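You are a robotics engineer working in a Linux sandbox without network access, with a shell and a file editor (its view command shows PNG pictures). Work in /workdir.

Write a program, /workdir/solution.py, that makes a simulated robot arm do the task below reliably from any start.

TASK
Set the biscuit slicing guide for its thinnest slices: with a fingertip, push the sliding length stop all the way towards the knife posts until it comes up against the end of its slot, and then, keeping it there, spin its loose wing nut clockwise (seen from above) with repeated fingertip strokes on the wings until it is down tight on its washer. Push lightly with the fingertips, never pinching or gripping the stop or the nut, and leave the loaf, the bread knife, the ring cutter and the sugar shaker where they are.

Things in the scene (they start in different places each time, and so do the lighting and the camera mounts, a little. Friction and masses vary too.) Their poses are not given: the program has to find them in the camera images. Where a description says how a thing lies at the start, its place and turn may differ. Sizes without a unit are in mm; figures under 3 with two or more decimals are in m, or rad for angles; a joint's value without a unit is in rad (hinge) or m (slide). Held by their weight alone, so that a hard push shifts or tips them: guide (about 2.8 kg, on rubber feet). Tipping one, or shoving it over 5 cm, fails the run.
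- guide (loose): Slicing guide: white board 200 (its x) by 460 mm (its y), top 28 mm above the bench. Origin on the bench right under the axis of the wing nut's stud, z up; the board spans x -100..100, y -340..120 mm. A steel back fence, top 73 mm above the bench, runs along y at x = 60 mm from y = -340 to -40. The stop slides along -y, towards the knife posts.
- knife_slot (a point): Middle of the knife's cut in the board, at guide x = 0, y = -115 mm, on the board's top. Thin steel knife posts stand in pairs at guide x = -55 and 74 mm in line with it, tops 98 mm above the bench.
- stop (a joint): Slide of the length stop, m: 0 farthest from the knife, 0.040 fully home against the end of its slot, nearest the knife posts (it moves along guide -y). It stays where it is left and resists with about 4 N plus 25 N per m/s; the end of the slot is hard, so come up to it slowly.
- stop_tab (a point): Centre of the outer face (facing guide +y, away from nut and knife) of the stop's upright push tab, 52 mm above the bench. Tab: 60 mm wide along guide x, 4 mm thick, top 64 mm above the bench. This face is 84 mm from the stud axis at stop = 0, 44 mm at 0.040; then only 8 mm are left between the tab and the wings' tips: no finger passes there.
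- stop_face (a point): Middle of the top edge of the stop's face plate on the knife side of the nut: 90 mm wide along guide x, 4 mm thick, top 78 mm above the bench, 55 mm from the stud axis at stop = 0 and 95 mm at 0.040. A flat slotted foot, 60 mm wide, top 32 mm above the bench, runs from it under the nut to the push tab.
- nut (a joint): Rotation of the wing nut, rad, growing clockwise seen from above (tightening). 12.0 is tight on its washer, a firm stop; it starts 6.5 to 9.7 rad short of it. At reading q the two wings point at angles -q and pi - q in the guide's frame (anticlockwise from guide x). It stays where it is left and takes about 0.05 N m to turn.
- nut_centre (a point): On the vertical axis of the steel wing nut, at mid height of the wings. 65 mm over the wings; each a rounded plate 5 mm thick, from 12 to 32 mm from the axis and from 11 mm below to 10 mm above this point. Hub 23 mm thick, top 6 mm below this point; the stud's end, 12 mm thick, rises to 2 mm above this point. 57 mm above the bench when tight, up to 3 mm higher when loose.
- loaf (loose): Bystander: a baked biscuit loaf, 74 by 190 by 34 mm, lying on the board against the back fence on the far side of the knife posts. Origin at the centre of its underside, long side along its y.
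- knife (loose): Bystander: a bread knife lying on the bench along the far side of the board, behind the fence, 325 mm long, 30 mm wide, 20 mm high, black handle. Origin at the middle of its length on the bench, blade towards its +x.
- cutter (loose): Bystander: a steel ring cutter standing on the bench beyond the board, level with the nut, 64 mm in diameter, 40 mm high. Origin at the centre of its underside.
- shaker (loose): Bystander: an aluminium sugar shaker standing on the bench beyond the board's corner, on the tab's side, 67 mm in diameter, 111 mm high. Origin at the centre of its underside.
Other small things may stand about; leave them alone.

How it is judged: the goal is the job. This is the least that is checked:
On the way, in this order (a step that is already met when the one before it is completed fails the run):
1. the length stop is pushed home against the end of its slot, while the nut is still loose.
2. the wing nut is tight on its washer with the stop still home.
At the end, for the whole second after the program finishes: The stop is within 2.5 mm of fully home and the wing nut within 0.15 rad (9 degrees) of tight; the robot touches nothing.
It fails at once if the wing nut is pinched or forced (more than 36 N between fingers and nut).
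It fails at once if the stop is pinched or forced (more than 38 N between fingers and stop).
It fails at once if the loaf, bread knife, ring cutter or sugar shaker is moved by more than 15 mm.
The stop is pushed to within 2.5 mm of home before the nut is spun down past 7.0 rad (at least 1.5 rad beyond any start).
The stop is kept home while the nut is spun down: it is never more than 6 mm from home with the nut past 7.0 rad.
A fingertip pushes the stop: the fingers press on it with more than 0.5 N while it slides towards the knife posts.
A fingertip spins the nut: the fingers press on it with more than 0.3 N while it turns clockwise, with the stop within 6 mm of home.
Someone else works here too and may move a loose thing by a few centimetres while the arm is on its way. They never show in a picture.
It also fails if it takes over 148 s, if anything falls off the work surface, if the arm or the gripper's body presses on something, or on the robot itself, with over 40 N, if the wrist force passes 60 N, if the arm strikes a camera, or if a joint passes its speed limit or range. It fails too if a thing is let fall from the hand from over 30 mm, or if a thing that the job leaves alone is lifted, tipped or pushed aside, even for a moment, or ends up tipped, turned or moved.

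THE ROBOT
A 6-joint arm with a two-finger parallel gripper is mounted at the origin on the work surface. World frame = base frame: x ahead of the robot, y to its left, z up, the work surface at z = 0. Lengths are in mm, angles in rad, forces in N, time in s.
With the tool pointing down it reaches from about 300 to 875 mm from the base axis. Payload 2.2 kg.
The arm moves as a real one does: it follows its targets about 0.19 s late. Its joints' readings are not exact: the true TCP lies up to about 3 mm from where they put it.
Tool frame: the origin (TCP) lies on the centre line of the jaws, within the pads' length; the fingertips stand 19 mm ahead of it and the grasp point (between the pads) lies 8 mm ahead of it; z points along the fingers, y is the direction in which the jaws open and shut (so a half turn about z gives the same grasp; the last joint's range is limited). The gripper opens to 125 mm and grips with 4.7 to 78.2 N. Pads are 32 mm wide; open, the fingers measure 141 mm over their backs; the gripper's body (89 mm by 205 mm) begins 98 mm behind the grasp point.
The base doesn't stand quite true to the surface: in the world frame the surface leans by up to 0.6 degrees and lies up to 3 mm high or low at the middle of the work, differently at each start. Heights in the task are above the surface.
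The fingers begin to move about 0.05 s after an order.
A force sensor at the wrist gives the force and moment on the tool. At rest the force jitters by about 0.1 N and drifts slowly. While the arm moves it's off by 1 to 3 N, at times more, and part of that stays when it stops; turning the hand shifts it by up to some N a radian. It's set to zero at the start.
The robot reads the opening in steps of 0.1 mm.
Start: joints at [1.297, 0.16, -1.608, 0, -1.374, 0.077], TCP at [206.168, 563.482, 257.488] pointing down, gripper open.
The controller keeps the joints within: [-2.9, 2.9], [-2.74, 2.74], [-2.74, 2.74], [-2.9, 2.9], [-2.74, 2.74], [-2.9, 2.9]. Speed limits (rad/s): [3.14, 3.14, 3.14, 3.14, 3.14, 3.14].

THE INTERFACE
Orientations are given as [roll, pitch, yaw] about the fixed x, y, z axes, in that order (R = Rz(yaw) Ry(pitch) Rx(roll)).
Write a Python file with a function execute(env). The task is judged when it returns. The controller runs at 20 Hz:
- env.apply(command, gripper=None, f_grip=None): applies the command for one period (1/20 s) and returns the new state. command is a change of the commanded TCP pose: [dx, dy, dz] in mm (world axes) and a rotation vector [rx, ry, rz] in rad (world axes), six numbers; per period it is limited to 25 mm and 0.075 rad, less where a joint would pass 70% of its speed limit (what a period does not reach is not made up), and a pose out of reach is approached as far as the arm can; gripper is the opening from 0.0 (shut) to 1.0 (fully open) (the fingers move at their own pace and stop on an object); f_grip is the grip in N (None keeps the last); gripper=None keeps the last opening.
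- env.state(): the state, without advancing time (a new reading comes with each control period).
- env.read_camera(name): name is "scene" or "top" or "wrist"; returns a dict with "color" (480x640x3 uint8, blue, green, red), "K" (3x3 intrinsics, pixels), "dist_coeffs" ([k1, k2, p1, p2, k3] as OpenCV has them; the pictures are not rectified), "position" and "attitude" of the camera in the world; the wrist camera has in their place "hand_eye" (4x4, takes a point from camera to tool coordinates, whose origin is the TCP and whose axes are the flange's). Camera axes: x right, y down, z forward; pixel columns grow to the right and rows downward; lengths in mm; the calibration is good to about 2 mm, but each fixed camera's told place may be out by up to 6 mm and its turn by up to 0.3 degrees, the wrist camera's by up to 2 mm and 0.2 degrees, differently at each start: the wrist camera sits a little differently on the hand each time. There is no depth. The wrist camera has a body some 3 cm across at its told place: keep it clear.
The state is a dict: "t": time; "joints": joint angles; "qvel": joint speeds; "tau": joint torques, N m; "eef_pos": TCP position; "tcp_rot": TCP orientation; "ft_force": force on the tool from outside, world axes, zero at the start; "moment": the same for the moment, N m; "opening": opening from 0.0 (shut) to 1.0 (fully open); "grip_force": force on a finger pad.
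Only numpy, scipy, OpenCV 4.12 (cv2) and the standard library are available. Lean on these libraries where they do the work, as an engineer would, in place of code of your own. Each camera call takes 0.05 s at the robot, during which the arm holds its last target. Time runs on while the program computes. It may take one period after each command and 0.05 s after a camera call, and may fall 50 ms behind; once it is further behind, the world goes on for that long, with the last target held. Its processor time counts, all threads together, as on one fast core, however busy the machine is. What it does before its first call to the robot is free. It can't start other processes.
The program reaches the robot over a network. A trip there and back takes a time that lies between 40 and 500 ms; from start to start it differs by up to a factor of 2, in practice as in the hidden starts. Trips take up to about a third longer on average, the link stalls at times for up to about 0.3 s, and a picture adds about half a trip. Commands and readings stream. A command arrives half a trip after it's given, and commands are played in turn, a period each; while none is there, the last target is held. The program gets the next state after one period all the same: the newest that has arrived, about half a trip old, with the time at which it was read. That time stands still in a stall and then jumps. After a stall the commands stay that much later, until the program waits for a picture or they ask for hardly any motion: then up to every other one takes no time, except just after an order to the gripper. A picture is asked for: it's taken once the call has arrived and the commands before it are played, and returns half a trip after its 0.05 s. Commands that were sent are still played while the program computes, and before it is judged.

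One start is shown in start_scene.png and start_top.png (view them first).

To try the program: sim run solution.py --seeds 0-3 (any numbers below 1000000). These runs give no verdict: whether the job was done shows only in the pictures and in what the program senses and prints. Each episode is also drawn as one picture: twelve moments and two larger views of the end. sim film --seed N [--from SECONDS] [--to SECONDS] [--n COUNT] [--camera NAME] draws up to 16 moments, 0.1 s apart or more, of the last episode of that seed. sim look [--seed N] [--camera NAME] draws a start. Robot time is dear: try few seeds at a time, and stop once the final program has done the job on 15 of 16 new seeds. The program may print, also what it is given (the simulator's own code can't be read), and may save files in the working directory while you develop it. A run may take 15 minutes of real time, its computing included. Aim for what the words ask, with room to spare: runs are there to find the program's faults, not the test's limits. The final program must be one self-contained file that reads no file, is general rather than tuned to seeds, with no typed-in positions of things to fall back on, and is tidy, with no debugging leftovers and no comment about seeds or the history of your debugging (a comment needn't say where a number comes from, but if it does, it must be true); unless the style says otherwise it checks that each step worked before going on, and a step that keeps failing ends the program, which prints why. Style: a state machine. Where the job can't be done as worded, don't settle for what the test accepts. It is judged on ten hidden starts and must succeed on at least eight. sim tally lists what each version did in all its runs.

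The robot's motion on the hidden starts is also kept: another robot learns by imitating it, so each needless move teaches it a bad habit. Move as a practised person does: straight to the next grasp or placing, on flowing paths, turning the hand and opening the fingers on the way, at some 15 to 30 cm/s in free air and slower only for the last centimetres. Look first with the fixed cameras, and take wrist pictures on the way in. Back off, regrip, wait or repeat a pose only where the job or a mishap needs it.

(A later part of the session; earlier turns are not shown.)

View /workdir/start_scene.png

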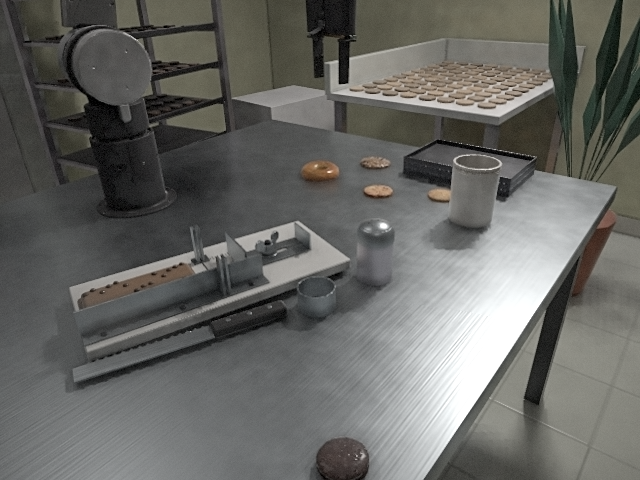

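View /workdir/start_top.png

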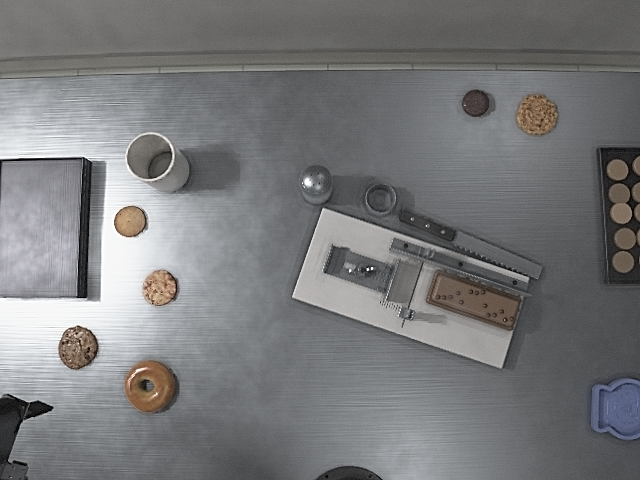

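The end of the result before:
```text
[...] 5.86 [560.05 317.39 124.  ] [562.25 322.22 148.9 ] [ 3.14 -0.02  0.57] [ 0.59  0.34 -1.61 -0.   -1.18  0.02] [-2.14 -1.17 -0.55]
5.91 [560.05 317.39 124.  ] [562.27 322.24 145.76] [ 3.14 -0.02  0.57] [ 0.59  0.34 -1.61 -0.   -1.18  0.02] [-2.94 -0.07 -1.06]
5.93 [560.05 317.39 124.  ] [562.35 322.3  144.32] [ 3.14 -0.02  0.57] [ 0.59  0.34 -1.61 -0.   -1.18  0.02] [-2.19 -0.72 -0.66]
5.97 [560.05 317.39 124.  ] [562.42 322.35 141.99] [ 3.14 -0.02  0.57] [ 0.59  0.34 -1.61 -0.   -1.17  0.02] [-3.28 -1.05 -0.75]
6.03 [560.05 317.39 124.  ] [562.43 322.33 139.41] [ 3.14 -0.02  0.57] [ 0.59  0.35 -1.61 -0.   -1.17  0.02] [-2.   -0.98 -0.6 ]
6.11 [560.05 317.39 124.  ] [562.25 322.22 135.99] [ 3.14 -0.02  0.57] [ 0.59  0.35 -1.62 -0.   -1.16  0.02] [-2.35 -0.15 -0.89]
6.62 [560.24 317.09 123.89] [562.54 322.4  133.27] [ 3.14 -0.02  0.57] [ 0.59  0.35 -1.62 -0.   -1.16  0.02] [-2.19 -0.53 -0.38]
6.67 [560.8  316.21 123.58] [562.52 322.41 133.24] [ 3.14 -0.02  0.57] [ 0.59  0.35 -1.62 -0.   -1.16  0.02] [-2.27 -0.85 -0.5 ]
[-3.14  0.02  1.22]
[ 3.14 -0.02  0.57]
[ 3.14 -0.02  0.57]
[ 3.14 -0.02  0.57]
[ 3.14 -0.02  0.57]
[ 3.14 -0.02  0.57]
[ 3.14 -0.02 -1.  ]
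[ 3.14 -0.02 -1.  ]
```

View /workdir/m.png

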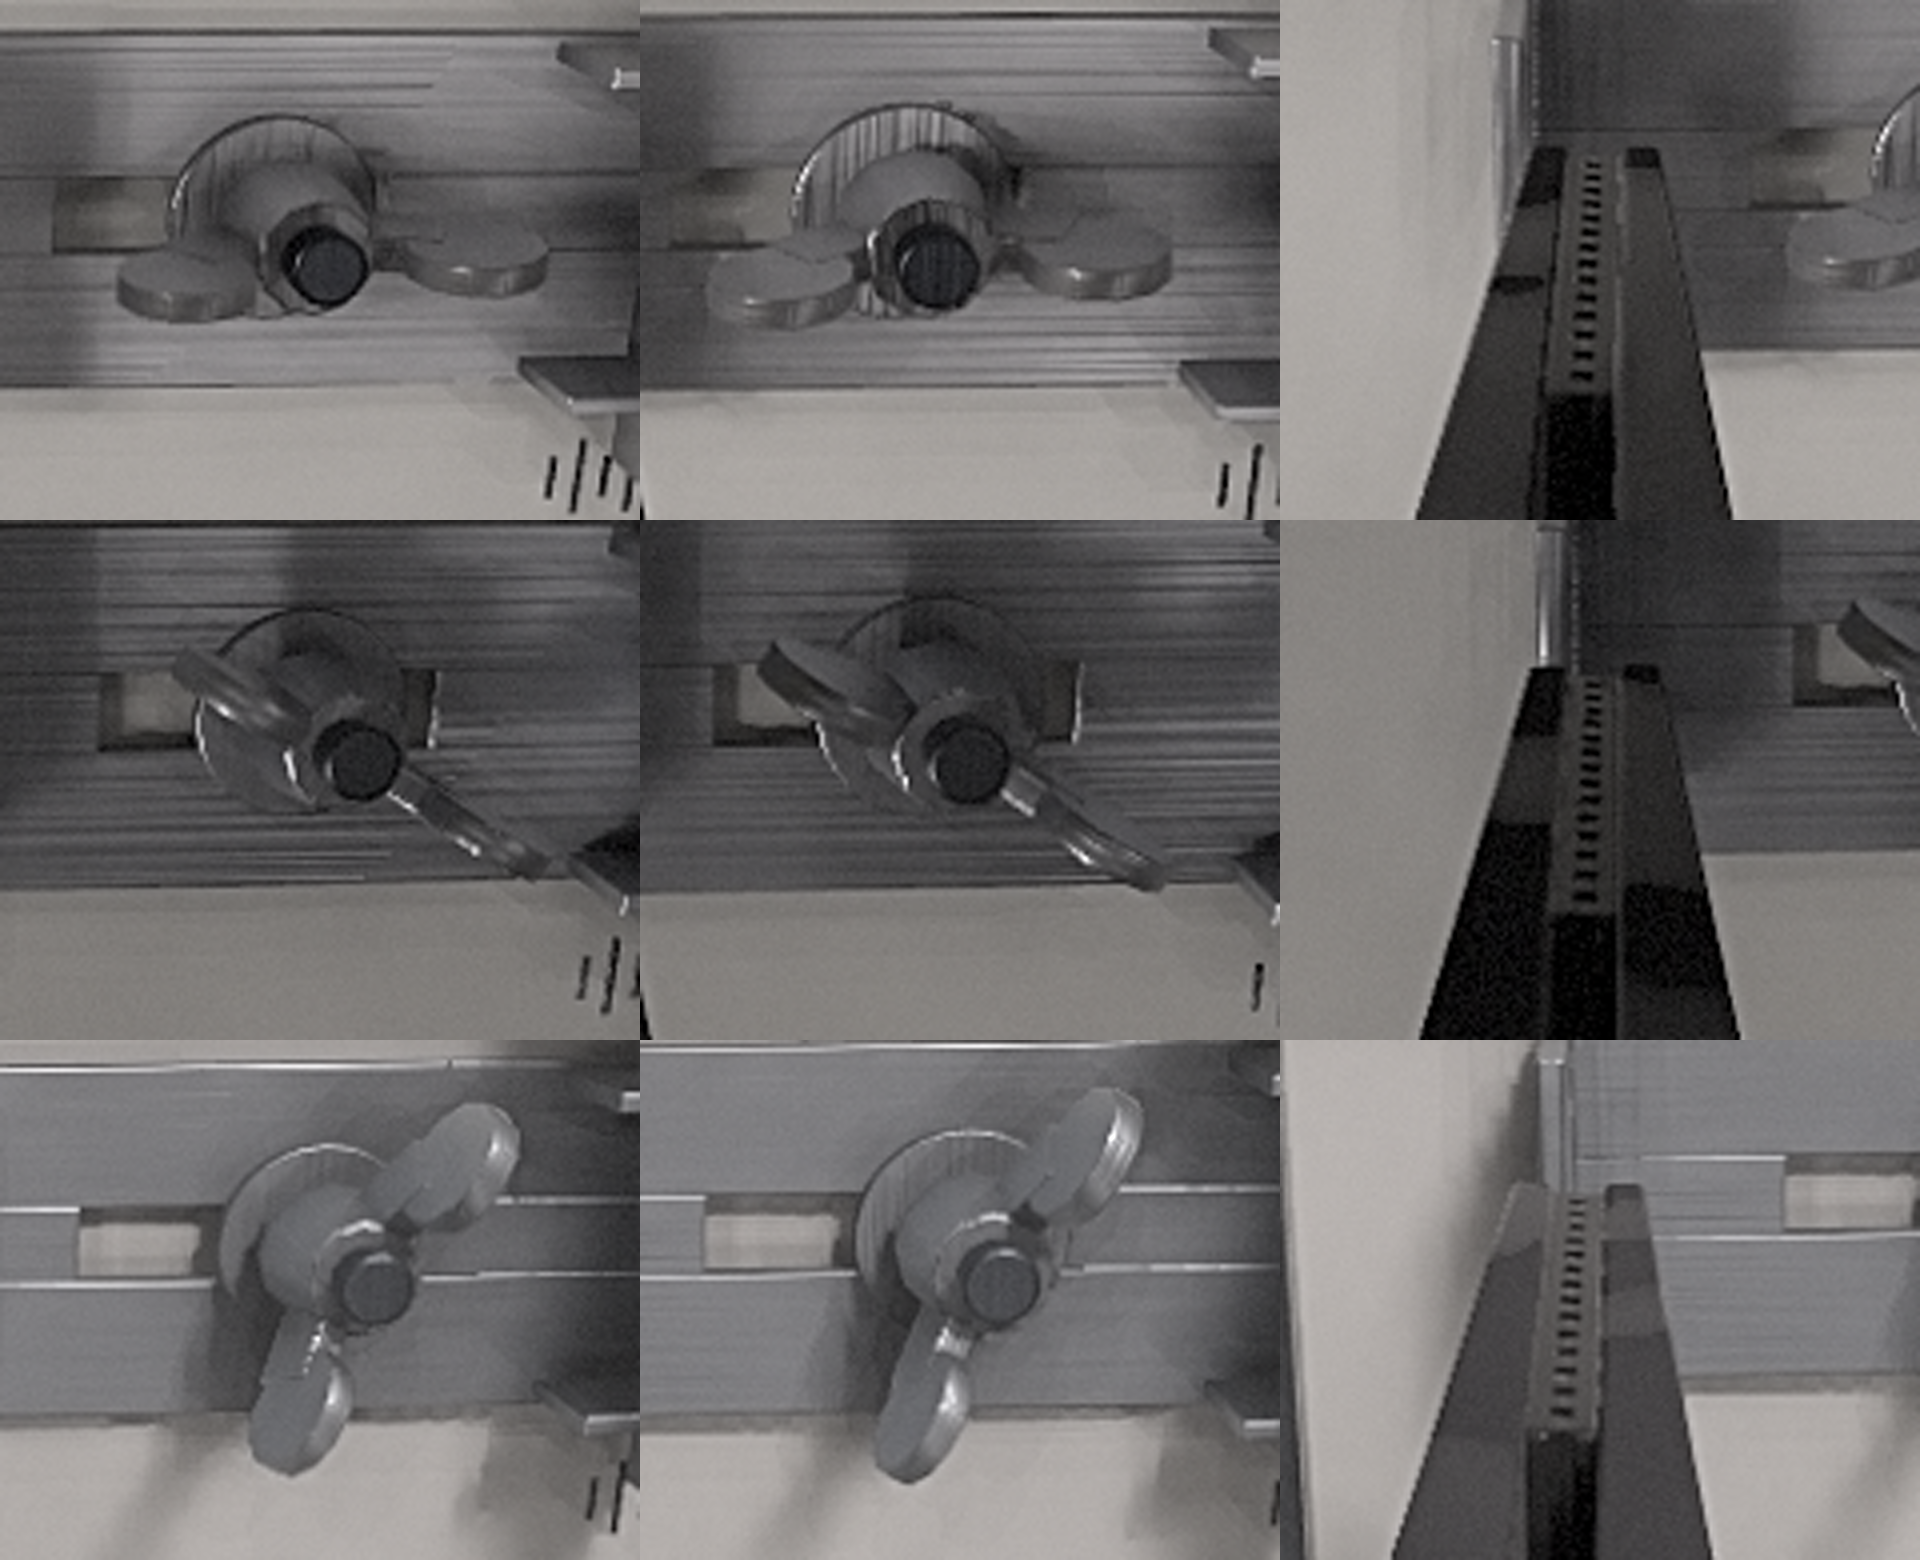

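```bash
cd /workdir; cat > vis.py <<'E'
import cv2
import numpy as np
from scipy.optimize import least_squares
from scipy.spatial.transform import Rotation

BOARD_Z = 28.0
FOOT_Z = 32.0
TRAVEL = 40.0
TAB_HOME_Y = 44.0
WING_TIP = 32.0
WING_HALF = 2.5
WING_RADIUS = 10.0
FINGER = np.array([16.0, 8.0])
TIP_AHEAD = 19.0
# Straight edges that never move on the guide: axis across the edge, place on that axis,
# extent along the other axis, height, and the sign of the brightness step across it.
EDGES = [
    (0, -100.0, (-336.0, 116.0), BOARD_Z, +1),
    (0, 100.0, (-336.0, 116.0), BOARD_Z, -1),
    (1, 120.0, (-96.0, 96.0), BOARD_Z, -1),
    (1, -340.0, (-96.0, 50.0), BOARD_Z, +1),
    (0, -30.0, (-44.0, 36.0), FOOT_Z, -1),
    (0, 30.0, (-44.0, 36.0), FOOT_Z, +1),
]


def pose(rotation, position):
    matrix = np.eye(4)
    matrix[:3, :3] = rotation.as_matrix()
    matrix[:3, 3] = position
    return matrix


def planar(x, y, yaw):
    return pose(Rotation.from_euler("z", yaw), [x, y, 0.0])


def transform(frame, points):
    return np.asarray(points, float) @ frame[:3, :3].T + frame[:3, 3]


def heading(frame):
    return np.arctan2(frame[1, 0], frame[0, 0])


class View:
    """A picture with its camera model, placed in the world."""

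    def __init__(self, shot, camera_pose, on_wrist=False):
        self.color, self.K, self.dist = shot["color"], shot["K"], shot["dist_coeffs"]
        self.pose = camera_pose
        self.light = np.log(cv2.cvtColor(self.color, cv2.COLOR_BGR2GRAY).astype(np.float32) + 12)
        self.clear = np.ones(self.light.shape, np.float32)
        if on_wrist:
            finger = [(16, -11, 22), (16, 11, 22), (16, 16, -92), (16, 42, -92), (16, 42, -100),
                      (16, 100, -100), (16, 100, -125), (16, -100, -125), (16, -100, -100), (16, -42, -100), (16, -42, -92), (16, -16, -92)]
            outline = self.project(np.array(finger, float), camera_pose @ np.linalg.inv(shot["hand_eye"]))
            cv2.fillPoly(self.clear, [np.int32(outline)], 0)
            self.clear[int(outline[3, 1]) + 10:] = 0

    def project(self, points, frame):
        cam = transform(np.linalg.inv(self.pose) @ frame, points)
        xy = cam[..., :2] / cam[..., 2:]
        k1, k2, p1, p2, k3 = self.dist
        x, y = xy[..., 0], xy[..., 1]
        r2 = np.minimum(x * x + y * y, 1.5)
        gain = 1 + r2 * (k1 + r2 * (k2 + r2 * k3))
        u = x * gain + 2 * p1 * x * y + p2 * (r2 + 2 * x * x)
        v = y * gain + 2 * p2 * x * y + p1 * (r2 + 2 * y * y)
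        return np.stack([u, v], -1) * self.K.diagonal()[:2] + self.K[:2, 2]

    def sample(self, pixels, image=None):
        return cv2.remap(self.light if image is None else image, pixels.astype(np.float32), None, cv2.INTER_LINEAR)

    def grid(self, frame, xs, ys, z):
        x, y = np.meshgrid(xs, ys, indexing="ij")
        return self.project(np.dstack([x, y, np.full(x.shape, z)]), frame)

    def steps(self, frame, points, across, offsets):
        """Brightness step at each of (n, m) points shifted by each offset, averaged over m."""
        shifted = points[:, :, None] + offsets[:, None] * across
        pixels = self.project(shifted, frame).reshape(-1, len(offsets), 2)
        light = self.sample(pixels).reshape(shifted.shape[:3]).mean(1)
        seen = self.sample(pixels, self.clear).reshape(len(points), -1).min(1) > 0.99
        return np.gradient(light, offsets, axis=1), seen


def search_guide(view, guess, reach, turns):
    """Best place of the guide's edges within `reach` mm of a guess, trying each turn."""
    cell = 2.5
    n = int(reach / cell)
    xs = np.arange(-40 - n, 41 + n) * cell
    ys = np.arange(-136 - n, 49 + n) * cell
    best = (-np.inf, guess)
    for turn in turns:
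        frame = guess @ planar(0, 0, turn)
        pixels = view.grid(frame, xs, ys, BOARD_Z)
        light = view.sample(pixels)
        seen = cv2.erode(view.sample(pixels, view.clear), None) > 0.99
        score = 0
        sums = [np.cumsum(np.clip(np.gradient(light, axis=a), -0.15, 0.15) * seen, axis=1 - a) for a in (0, 1)]
        for axis, place, ends, _, sign in EDGES:
            for end, side in zip(ends, (-1, 1)):
                x, y = (place, end) if axis == 0 else (end, place)
                i, j = round(x / cell) + 40, round(y / cell) + 136
                score = score + sign * side * sums[axis][i:i + 2 * n + 1, j:j + 2 * n + 1]
        i, j = np.unravel_index(score.argmax(), score.shape)
        if score[i, j] > best[0]:
            best = (score[i, j], frame @ planar((i - n) * cell, (j - n) * cell, 0))
    return best


def find_guide(view):
    """The guide in the top picture: the brown loaf shows where to look, the edges decide."""
    cell = 2.5
    xs, ys = np.arange(150, 1000, cell), np.arange(-650, 650, cell)
    color = view.sample(view.grid(np.eye(4), xs, ys, 62.0), view.color)
    color = cv2.GaussianBlur(color, (0, 0), 1.2).astype(np.float32) + 5
    warmth = np.log(color[..., 2] / color[..., 0])
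    warmth -= np.median(warmth[::4, ::4])
    blobs = []
    for level in (0.11, 0.16, 0.24):
        mask = cv2.morphologyEx(np.uint8(warmth > level), cv2.MORPH_OPEN, np.ones((5, 5), np.uint8))
        for contour in cv2.findContours(mask, cv2.RETR_LIST, cv2.CHAIN_APPROX_SIMPLE)[0]:
            (col, row), (length, width), angle = cv2.minAreaRect(contour)
            if length < width:
                length, width, angle = width, length, angle + 90
            misfit = abs(length * cell - 190) + abs(width * cell - 74)
            blobs.append((misfit, xs[0] + row * cell, ys[0] + col * cell, -np.radians(angle)))
    if not blobs or min(blobs)[0] > 70:
        return None
    _, x, y, yaw = min(blobs)
    turns = np.radians(np.arange(-6, 6.1, 1.5))
    found = [search_guide(view, planar(x, y, yaw + flip) @ planar(-20, 228, 0), 45, turns) for flip in (0, np.pi)]
    print([round(float(f[0]),1) for f in found])
    return max(found, key=lambda f: f[0])[1]


def edge_pieces(axis, place, ends, z, length=10.0):
    """Points along an edge, grouped in short pieces: (pieces, points, 3)."""
    along = np.arange(ends[0], ends[1] - length + 1e-6, length)[:, None] + np.linspace(0, length, 7)
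    points = np.full(along.shape + (3,), z)
    points[..., axis], points[..., 1 - axis] = place, along
    return points


def fit_guide(view, guess, height_doubt=4.0):
    """Refine the guide's pose on its edges. Returns the pose and whether the fit is sound."""
    frame = guess
    for reach in (7.0, 3.0, 2.0):
        offsets = np.arange(-reach, reach + 0.01, 0.25)
        models, normals, founds, owners = [], [], [], []
        for index, (axis, place, ends, z, sign) in enumerate(EDGES):
            points, across = edge_pieces(axis, place, ends, z), np.eye(3)[axis]
            step, seen = view.steps(frame, points, across, offsets)
            step = cv2.GaussianBlur(sign * step, (7, 1), 1.5)
            seen &= step.max(1) > 0.02
            centres = points.mean(1)[seen]
            models.append(centres)
            founds.append(centres + offsets[step.argmax(1)[seen], None] * across)
            normals.append(np.tile(across, (len(centres), 1)))
            owners.append(np.full(len(centres), index))
        model, found, normal, owner = (np.concatenate(a) for a in (models, founds, normals, owners))
        if len(model) < 15:
            return guess, False
        eye = view.pose[:3, 3]
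        rays = transform(frame, found) - eye

        def moved(p):
            return guess @ pose(Rotation.from_rotvec(p[3:] / 100), p[:3])

        def errors(p):
            back = np.linalg.inv(moved(p))
            origin, along = transform(back, eye), rays @ back[:3, :3].T
            hits = origin + along * ((model[:, 2] - origin[2]) / along[:, 2])[:, None]
            return np.r_[((hits - model) * normal).sum(1), p[2] / height_doubt, p[3:5] / 0.7]

        step = np.linalg.inv(guess) @ frame
        start = np.r_[step[:3, 3], 100 * Rotation.from_matrix(step[:3, :3]).as_rotvec()]
        fit = least_squares(errors, start, loss="soft_l1", f_scale=0.4, max_nfev=15, ftol=1e-3)
        frame = moved(fit.x)
    good = np.bincount(owner[np.abs(fit.fun[:-3]) < 1.0], minlength=len(EDGES))
    print(good, np.bincount(owner), np.array([np.median(fit.fun[:-3][owner==i]) if (owner==i).any() else 0 for i in range(6)]),fit.x)
    return frame, good[2] >= 6 and good[0] + good[1] >= 8 and good.sum() > 0.6 * len(owner)


def wing_scores(view, guide, angles, height):
    """How well the outlines of the two wings show at each of the angles."""
    smooth = cv2.GaussianBlur(view.light, (0, 0), 0.7)
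    slope = np.dstack([cv2.Scharr(smooth, -1, 1, 0), cv2.Scharr(smooth, -1, 0, 1)]) / 32
    arc = np.radians(np.arange(-70, 150, 6.0))
    rim = np.stack([WING_TIP - WING_RADIUS * (1 - np.cos(arc)), 0 * arc, height + WING_RADIUS * np.sin(arc)], -1)
    outward = np.stack([np.cos(arc), 0 * arc, np.sin(arc)], -1)
    eye = transform(np.linalg.inv(guide), view.pose[:3, 3])
    total = weight = 0
    for turn in (0, np.pi):
        spin = Rotation.from_euler("z", angles[:, None] + turn).as_matrix().transpose(0, 2, 1)
        for side in (-1, 1):
            points = (rim + [0, side * WING_HALF, 0]) @ spin
            sight = eye - points
            visible = ((outward @ spin * sight).sum(-1) > 0) | (side * (spin[:, None, 1] * sight).sum(-1) > 0)
            pixels = view.project(points, guide)
            tangent = np.gradient(pixels, axis=1)
            length = np.linalg.norm(tangent, axis=-1) + 1e-6
            g = view.sample(pixels, slope)
            along = (g * tangent).sum(-1) / length
            across = (g[..., 0] * tangent[..., 1] - g[..., 1] * tangent[..., 0]) / length
            match = (across ** 2 - along ** 2) / (across ** 2 + along ** 2 + 0.015 ** 2)
            w = visible * view.sample(pixels, view.clear)
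            total, weight = total + (match * w).sum(1), weight + w.sum(1)
    return total / np.maximum(weight, 1)
E
cat > tv.py <<'E'
from vis import *
import pickle,glob,time
np.set_printoptions(precision=2,suppress=True,linewidth=200)
def tool(s): return pose(Rotation.from_euler('xyz',s['tcp_rot']),s['eef_pos'])
tiles=[]
for f in sorted(glob.glob('d/p2_*')):
    G,sh,log=pickle.load(open(f,'rb'));c=sh[0]
    t=time.time();G=find_guide(View(c,pose(Rotation.from_euler('xyz',c['attitude']),c['position'])));print('top',G[:3,3],heading(G),time.time()-t)
    row=[]
    for c in sh[2:6]:
        t=time.time()
        v=View(c,tool(c['state'])@c['hand_eye'],True)
        sc,g=search_guide(v,G,60,np.radians(np.arange(-15,15.1,2.5)))
        g,ok=fit_guide(v,g)
        A=np.radians(np.arange(0,180,1.));S=np.array([wing_scores(v,g,A,h) for h in (56,57,58,59,60,61)]);h,k=np.unravel_index(S.argmax(),S.shape);s=S[h]
        far=np.abs((np.arange(180)-k+90)%180-90)>15
        print('   ',round(sc,1),g[:3,3],round(heading(g),4),ok,'wing',k,56+h,s[k].round(2),s[far].max().round(2),round(time.time()-t,2))
        im=cv2.resize(c['color']*(0.7+0.3*v.clear[...,None]),None,fx=3,fy=3,interpolation=cv2.INTER_CUBIC).clip(0,255).astype(np.uint8)
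        def dr(P,F,col=(0,0,255)):
            for p in v.project(np.array(P,float),F).reshape(-1,2): cv2.circle(im,tuple(np.int32(p*3+1.5)),1,col,-1)
        a=np.linspace(0,6.28,24)
        dr(np.c_[6*np.cos(a),6*np.sin(a),a*0+60],g)
        for t_ in (0,np.pi):
          for sd in(-2.5,2.5): dr(np.c_[22+10*np.cos(a),a*0+sd,56+h+10*np.sin(a)],g@planar(0,0,A[k]+t_),(0,255,0))
        dr([(16,y,19) for y in(-8,-4,0,4,8)],tool(c['state']),(0,255,255))
        dr([(x,-115,28) for x in range(-60,60,5)],g)
        row.append(im[600:1050,800:1760])
    tiles.append(np.vstack([np.hstack(row[:2]),np.hstack(row[2:])]))
cv2.imwrite('m.png',np.vstack(tiles[:2]));cv2.imwrite('m2.png',tiles[2])
E
python3 tv.py
```

View /workdir/m.png

```text
[80.7, 42.5]
top [543.36 -22.4    0.  ] -0.04647813232838938 0.05754351615905762
[21  1 11  0  0  4] [23 23 11  0  6  8] [ 0.25 -2.   -0.    0.   -2.   -1.12] [-0.  0. -0.  0. -0.  0.]
    35.1 [538.25 -24.67  -0.  ] -0.0465 False wing 88 56 0.42 0.28 0.08
[6 7 5 0 6 4] [19 21  8  0  8  8] [-0.25  0.5   0.5   0.   -0.25  0.75] [-0.  0.  0. -0.  0. -0.]
    25.9 [535.85 -27.38   0.  ] -0.0028 False wing 93 58 0.4 0.18 0.07
[ 5 25 11  0  7  6] [10 25 19  0  7  8] [ 0.5  -0.75 -1.    0.    0.    0.75] [-0. -0. -0.  0. -0.  0.]
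    31.0 [535.76 -24.55  -0.  ] -0.0465 True wing 95 58 0.7 0.34 0.07
[8 4 0 0 8 8] [27 31 19  0  8  8] [ 1.5  -1.25 -1.25  0.   -0.5   0.  ] [-0. -0. -0.  0. -0.  0.]
    47.4 [535.76 -24.55  -0.  ] -0.0465 False wing 95 61 0.61 0.18 0.07
[78.4, 34.2]
top [579.15  52.15   0.  ] -0.4248321509108613 0.046097755432128906
[12 14 11  0  0  4] [24 25 11  0  8  8] [-1.12 -1.    0.25  0.   -2.    0.75] [-0. -0.  0. -0. -0. -0.]
    40.3 [574.81  48.62   0.  ] -0.4248 False wing 63 58 0.41 0.38 0.08
[6 9 9 0 6 4] [19 21  9  0  8  8] [-2.   -1.25 -0.25  0.    0.   -0.5 ] [-0. -0.  0. -0.  0. -0.]
    35.8 [574.81  48.62   0.  ] -0.4248 False wing 63 60 0.45 0.33 0.08
[ 5  6 19  0  6  5] [17 24 19  0  6  8] [-1.   -1.62 -0.5   0.   -0.37 -0.75] [-0. -0.  0. -0. -0. -0.]
    38.1 [574.81  48.62   0.  ] -0.4248 False wing 75 57 0.39 0.31 0.08
[13 24  0  0  6  4] [27 31 13  0  8  8] [ 0.75  0.75 -2.    0.   -0.5   1.  ] [ 0.  0. -0.  0.  0.  0.]
    41.7 [573.56  51.93  -0.  ] -0.4248 False wing 85 59 0.34 0.24 0.09
[30.5, 78.4]
top [615.14 228.37   0.  ] 0.5880026660299573 0.05141901969909668
[24 15  1  0  1  1] [24 25 11  0  6  8] [ 0.25 -1.   -1.25  0.   -2.   -2.  ] [ 0.  0.  0.  0.  0. -0.]
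    36.4 [620.69 220.05   0.  ] 0.588 False wing 151 61 0.53 0.25 0.08
[0 4 1 0 2 8] [18 21  9  0  7  8] [ 2.    1.25 -1.25  0.   -0.75  0.5 ] [ 0.  0. -0.  0.  0. -0.]
    30.7 [618.61 218.66  -0.  ] 0.588 False wing 151 59 0.42 0.19 0.08
[ 0 17  0  0  3  6] [11 25 17  0  7  8] [ 2.    1.   -1.75  0.   -1.25  0.37] [ 0.  0.  0.  0.  0. -0.]
    35.7 [618.61 218.66   0.  ] 0.588 False wing 156 56 0.38 0.2 0.08
[ 0 31  0  0  7  7] [26 31 19  0  7  8] [ 2.    0.   -2.    0.   -0.25 -0.12] [ 0.  0. -0.  0. -0.  0.]
    47.7 [618.61 218.66  -0.  ] 0.588 False wing 151 61 0.51 0.24 0.08
```

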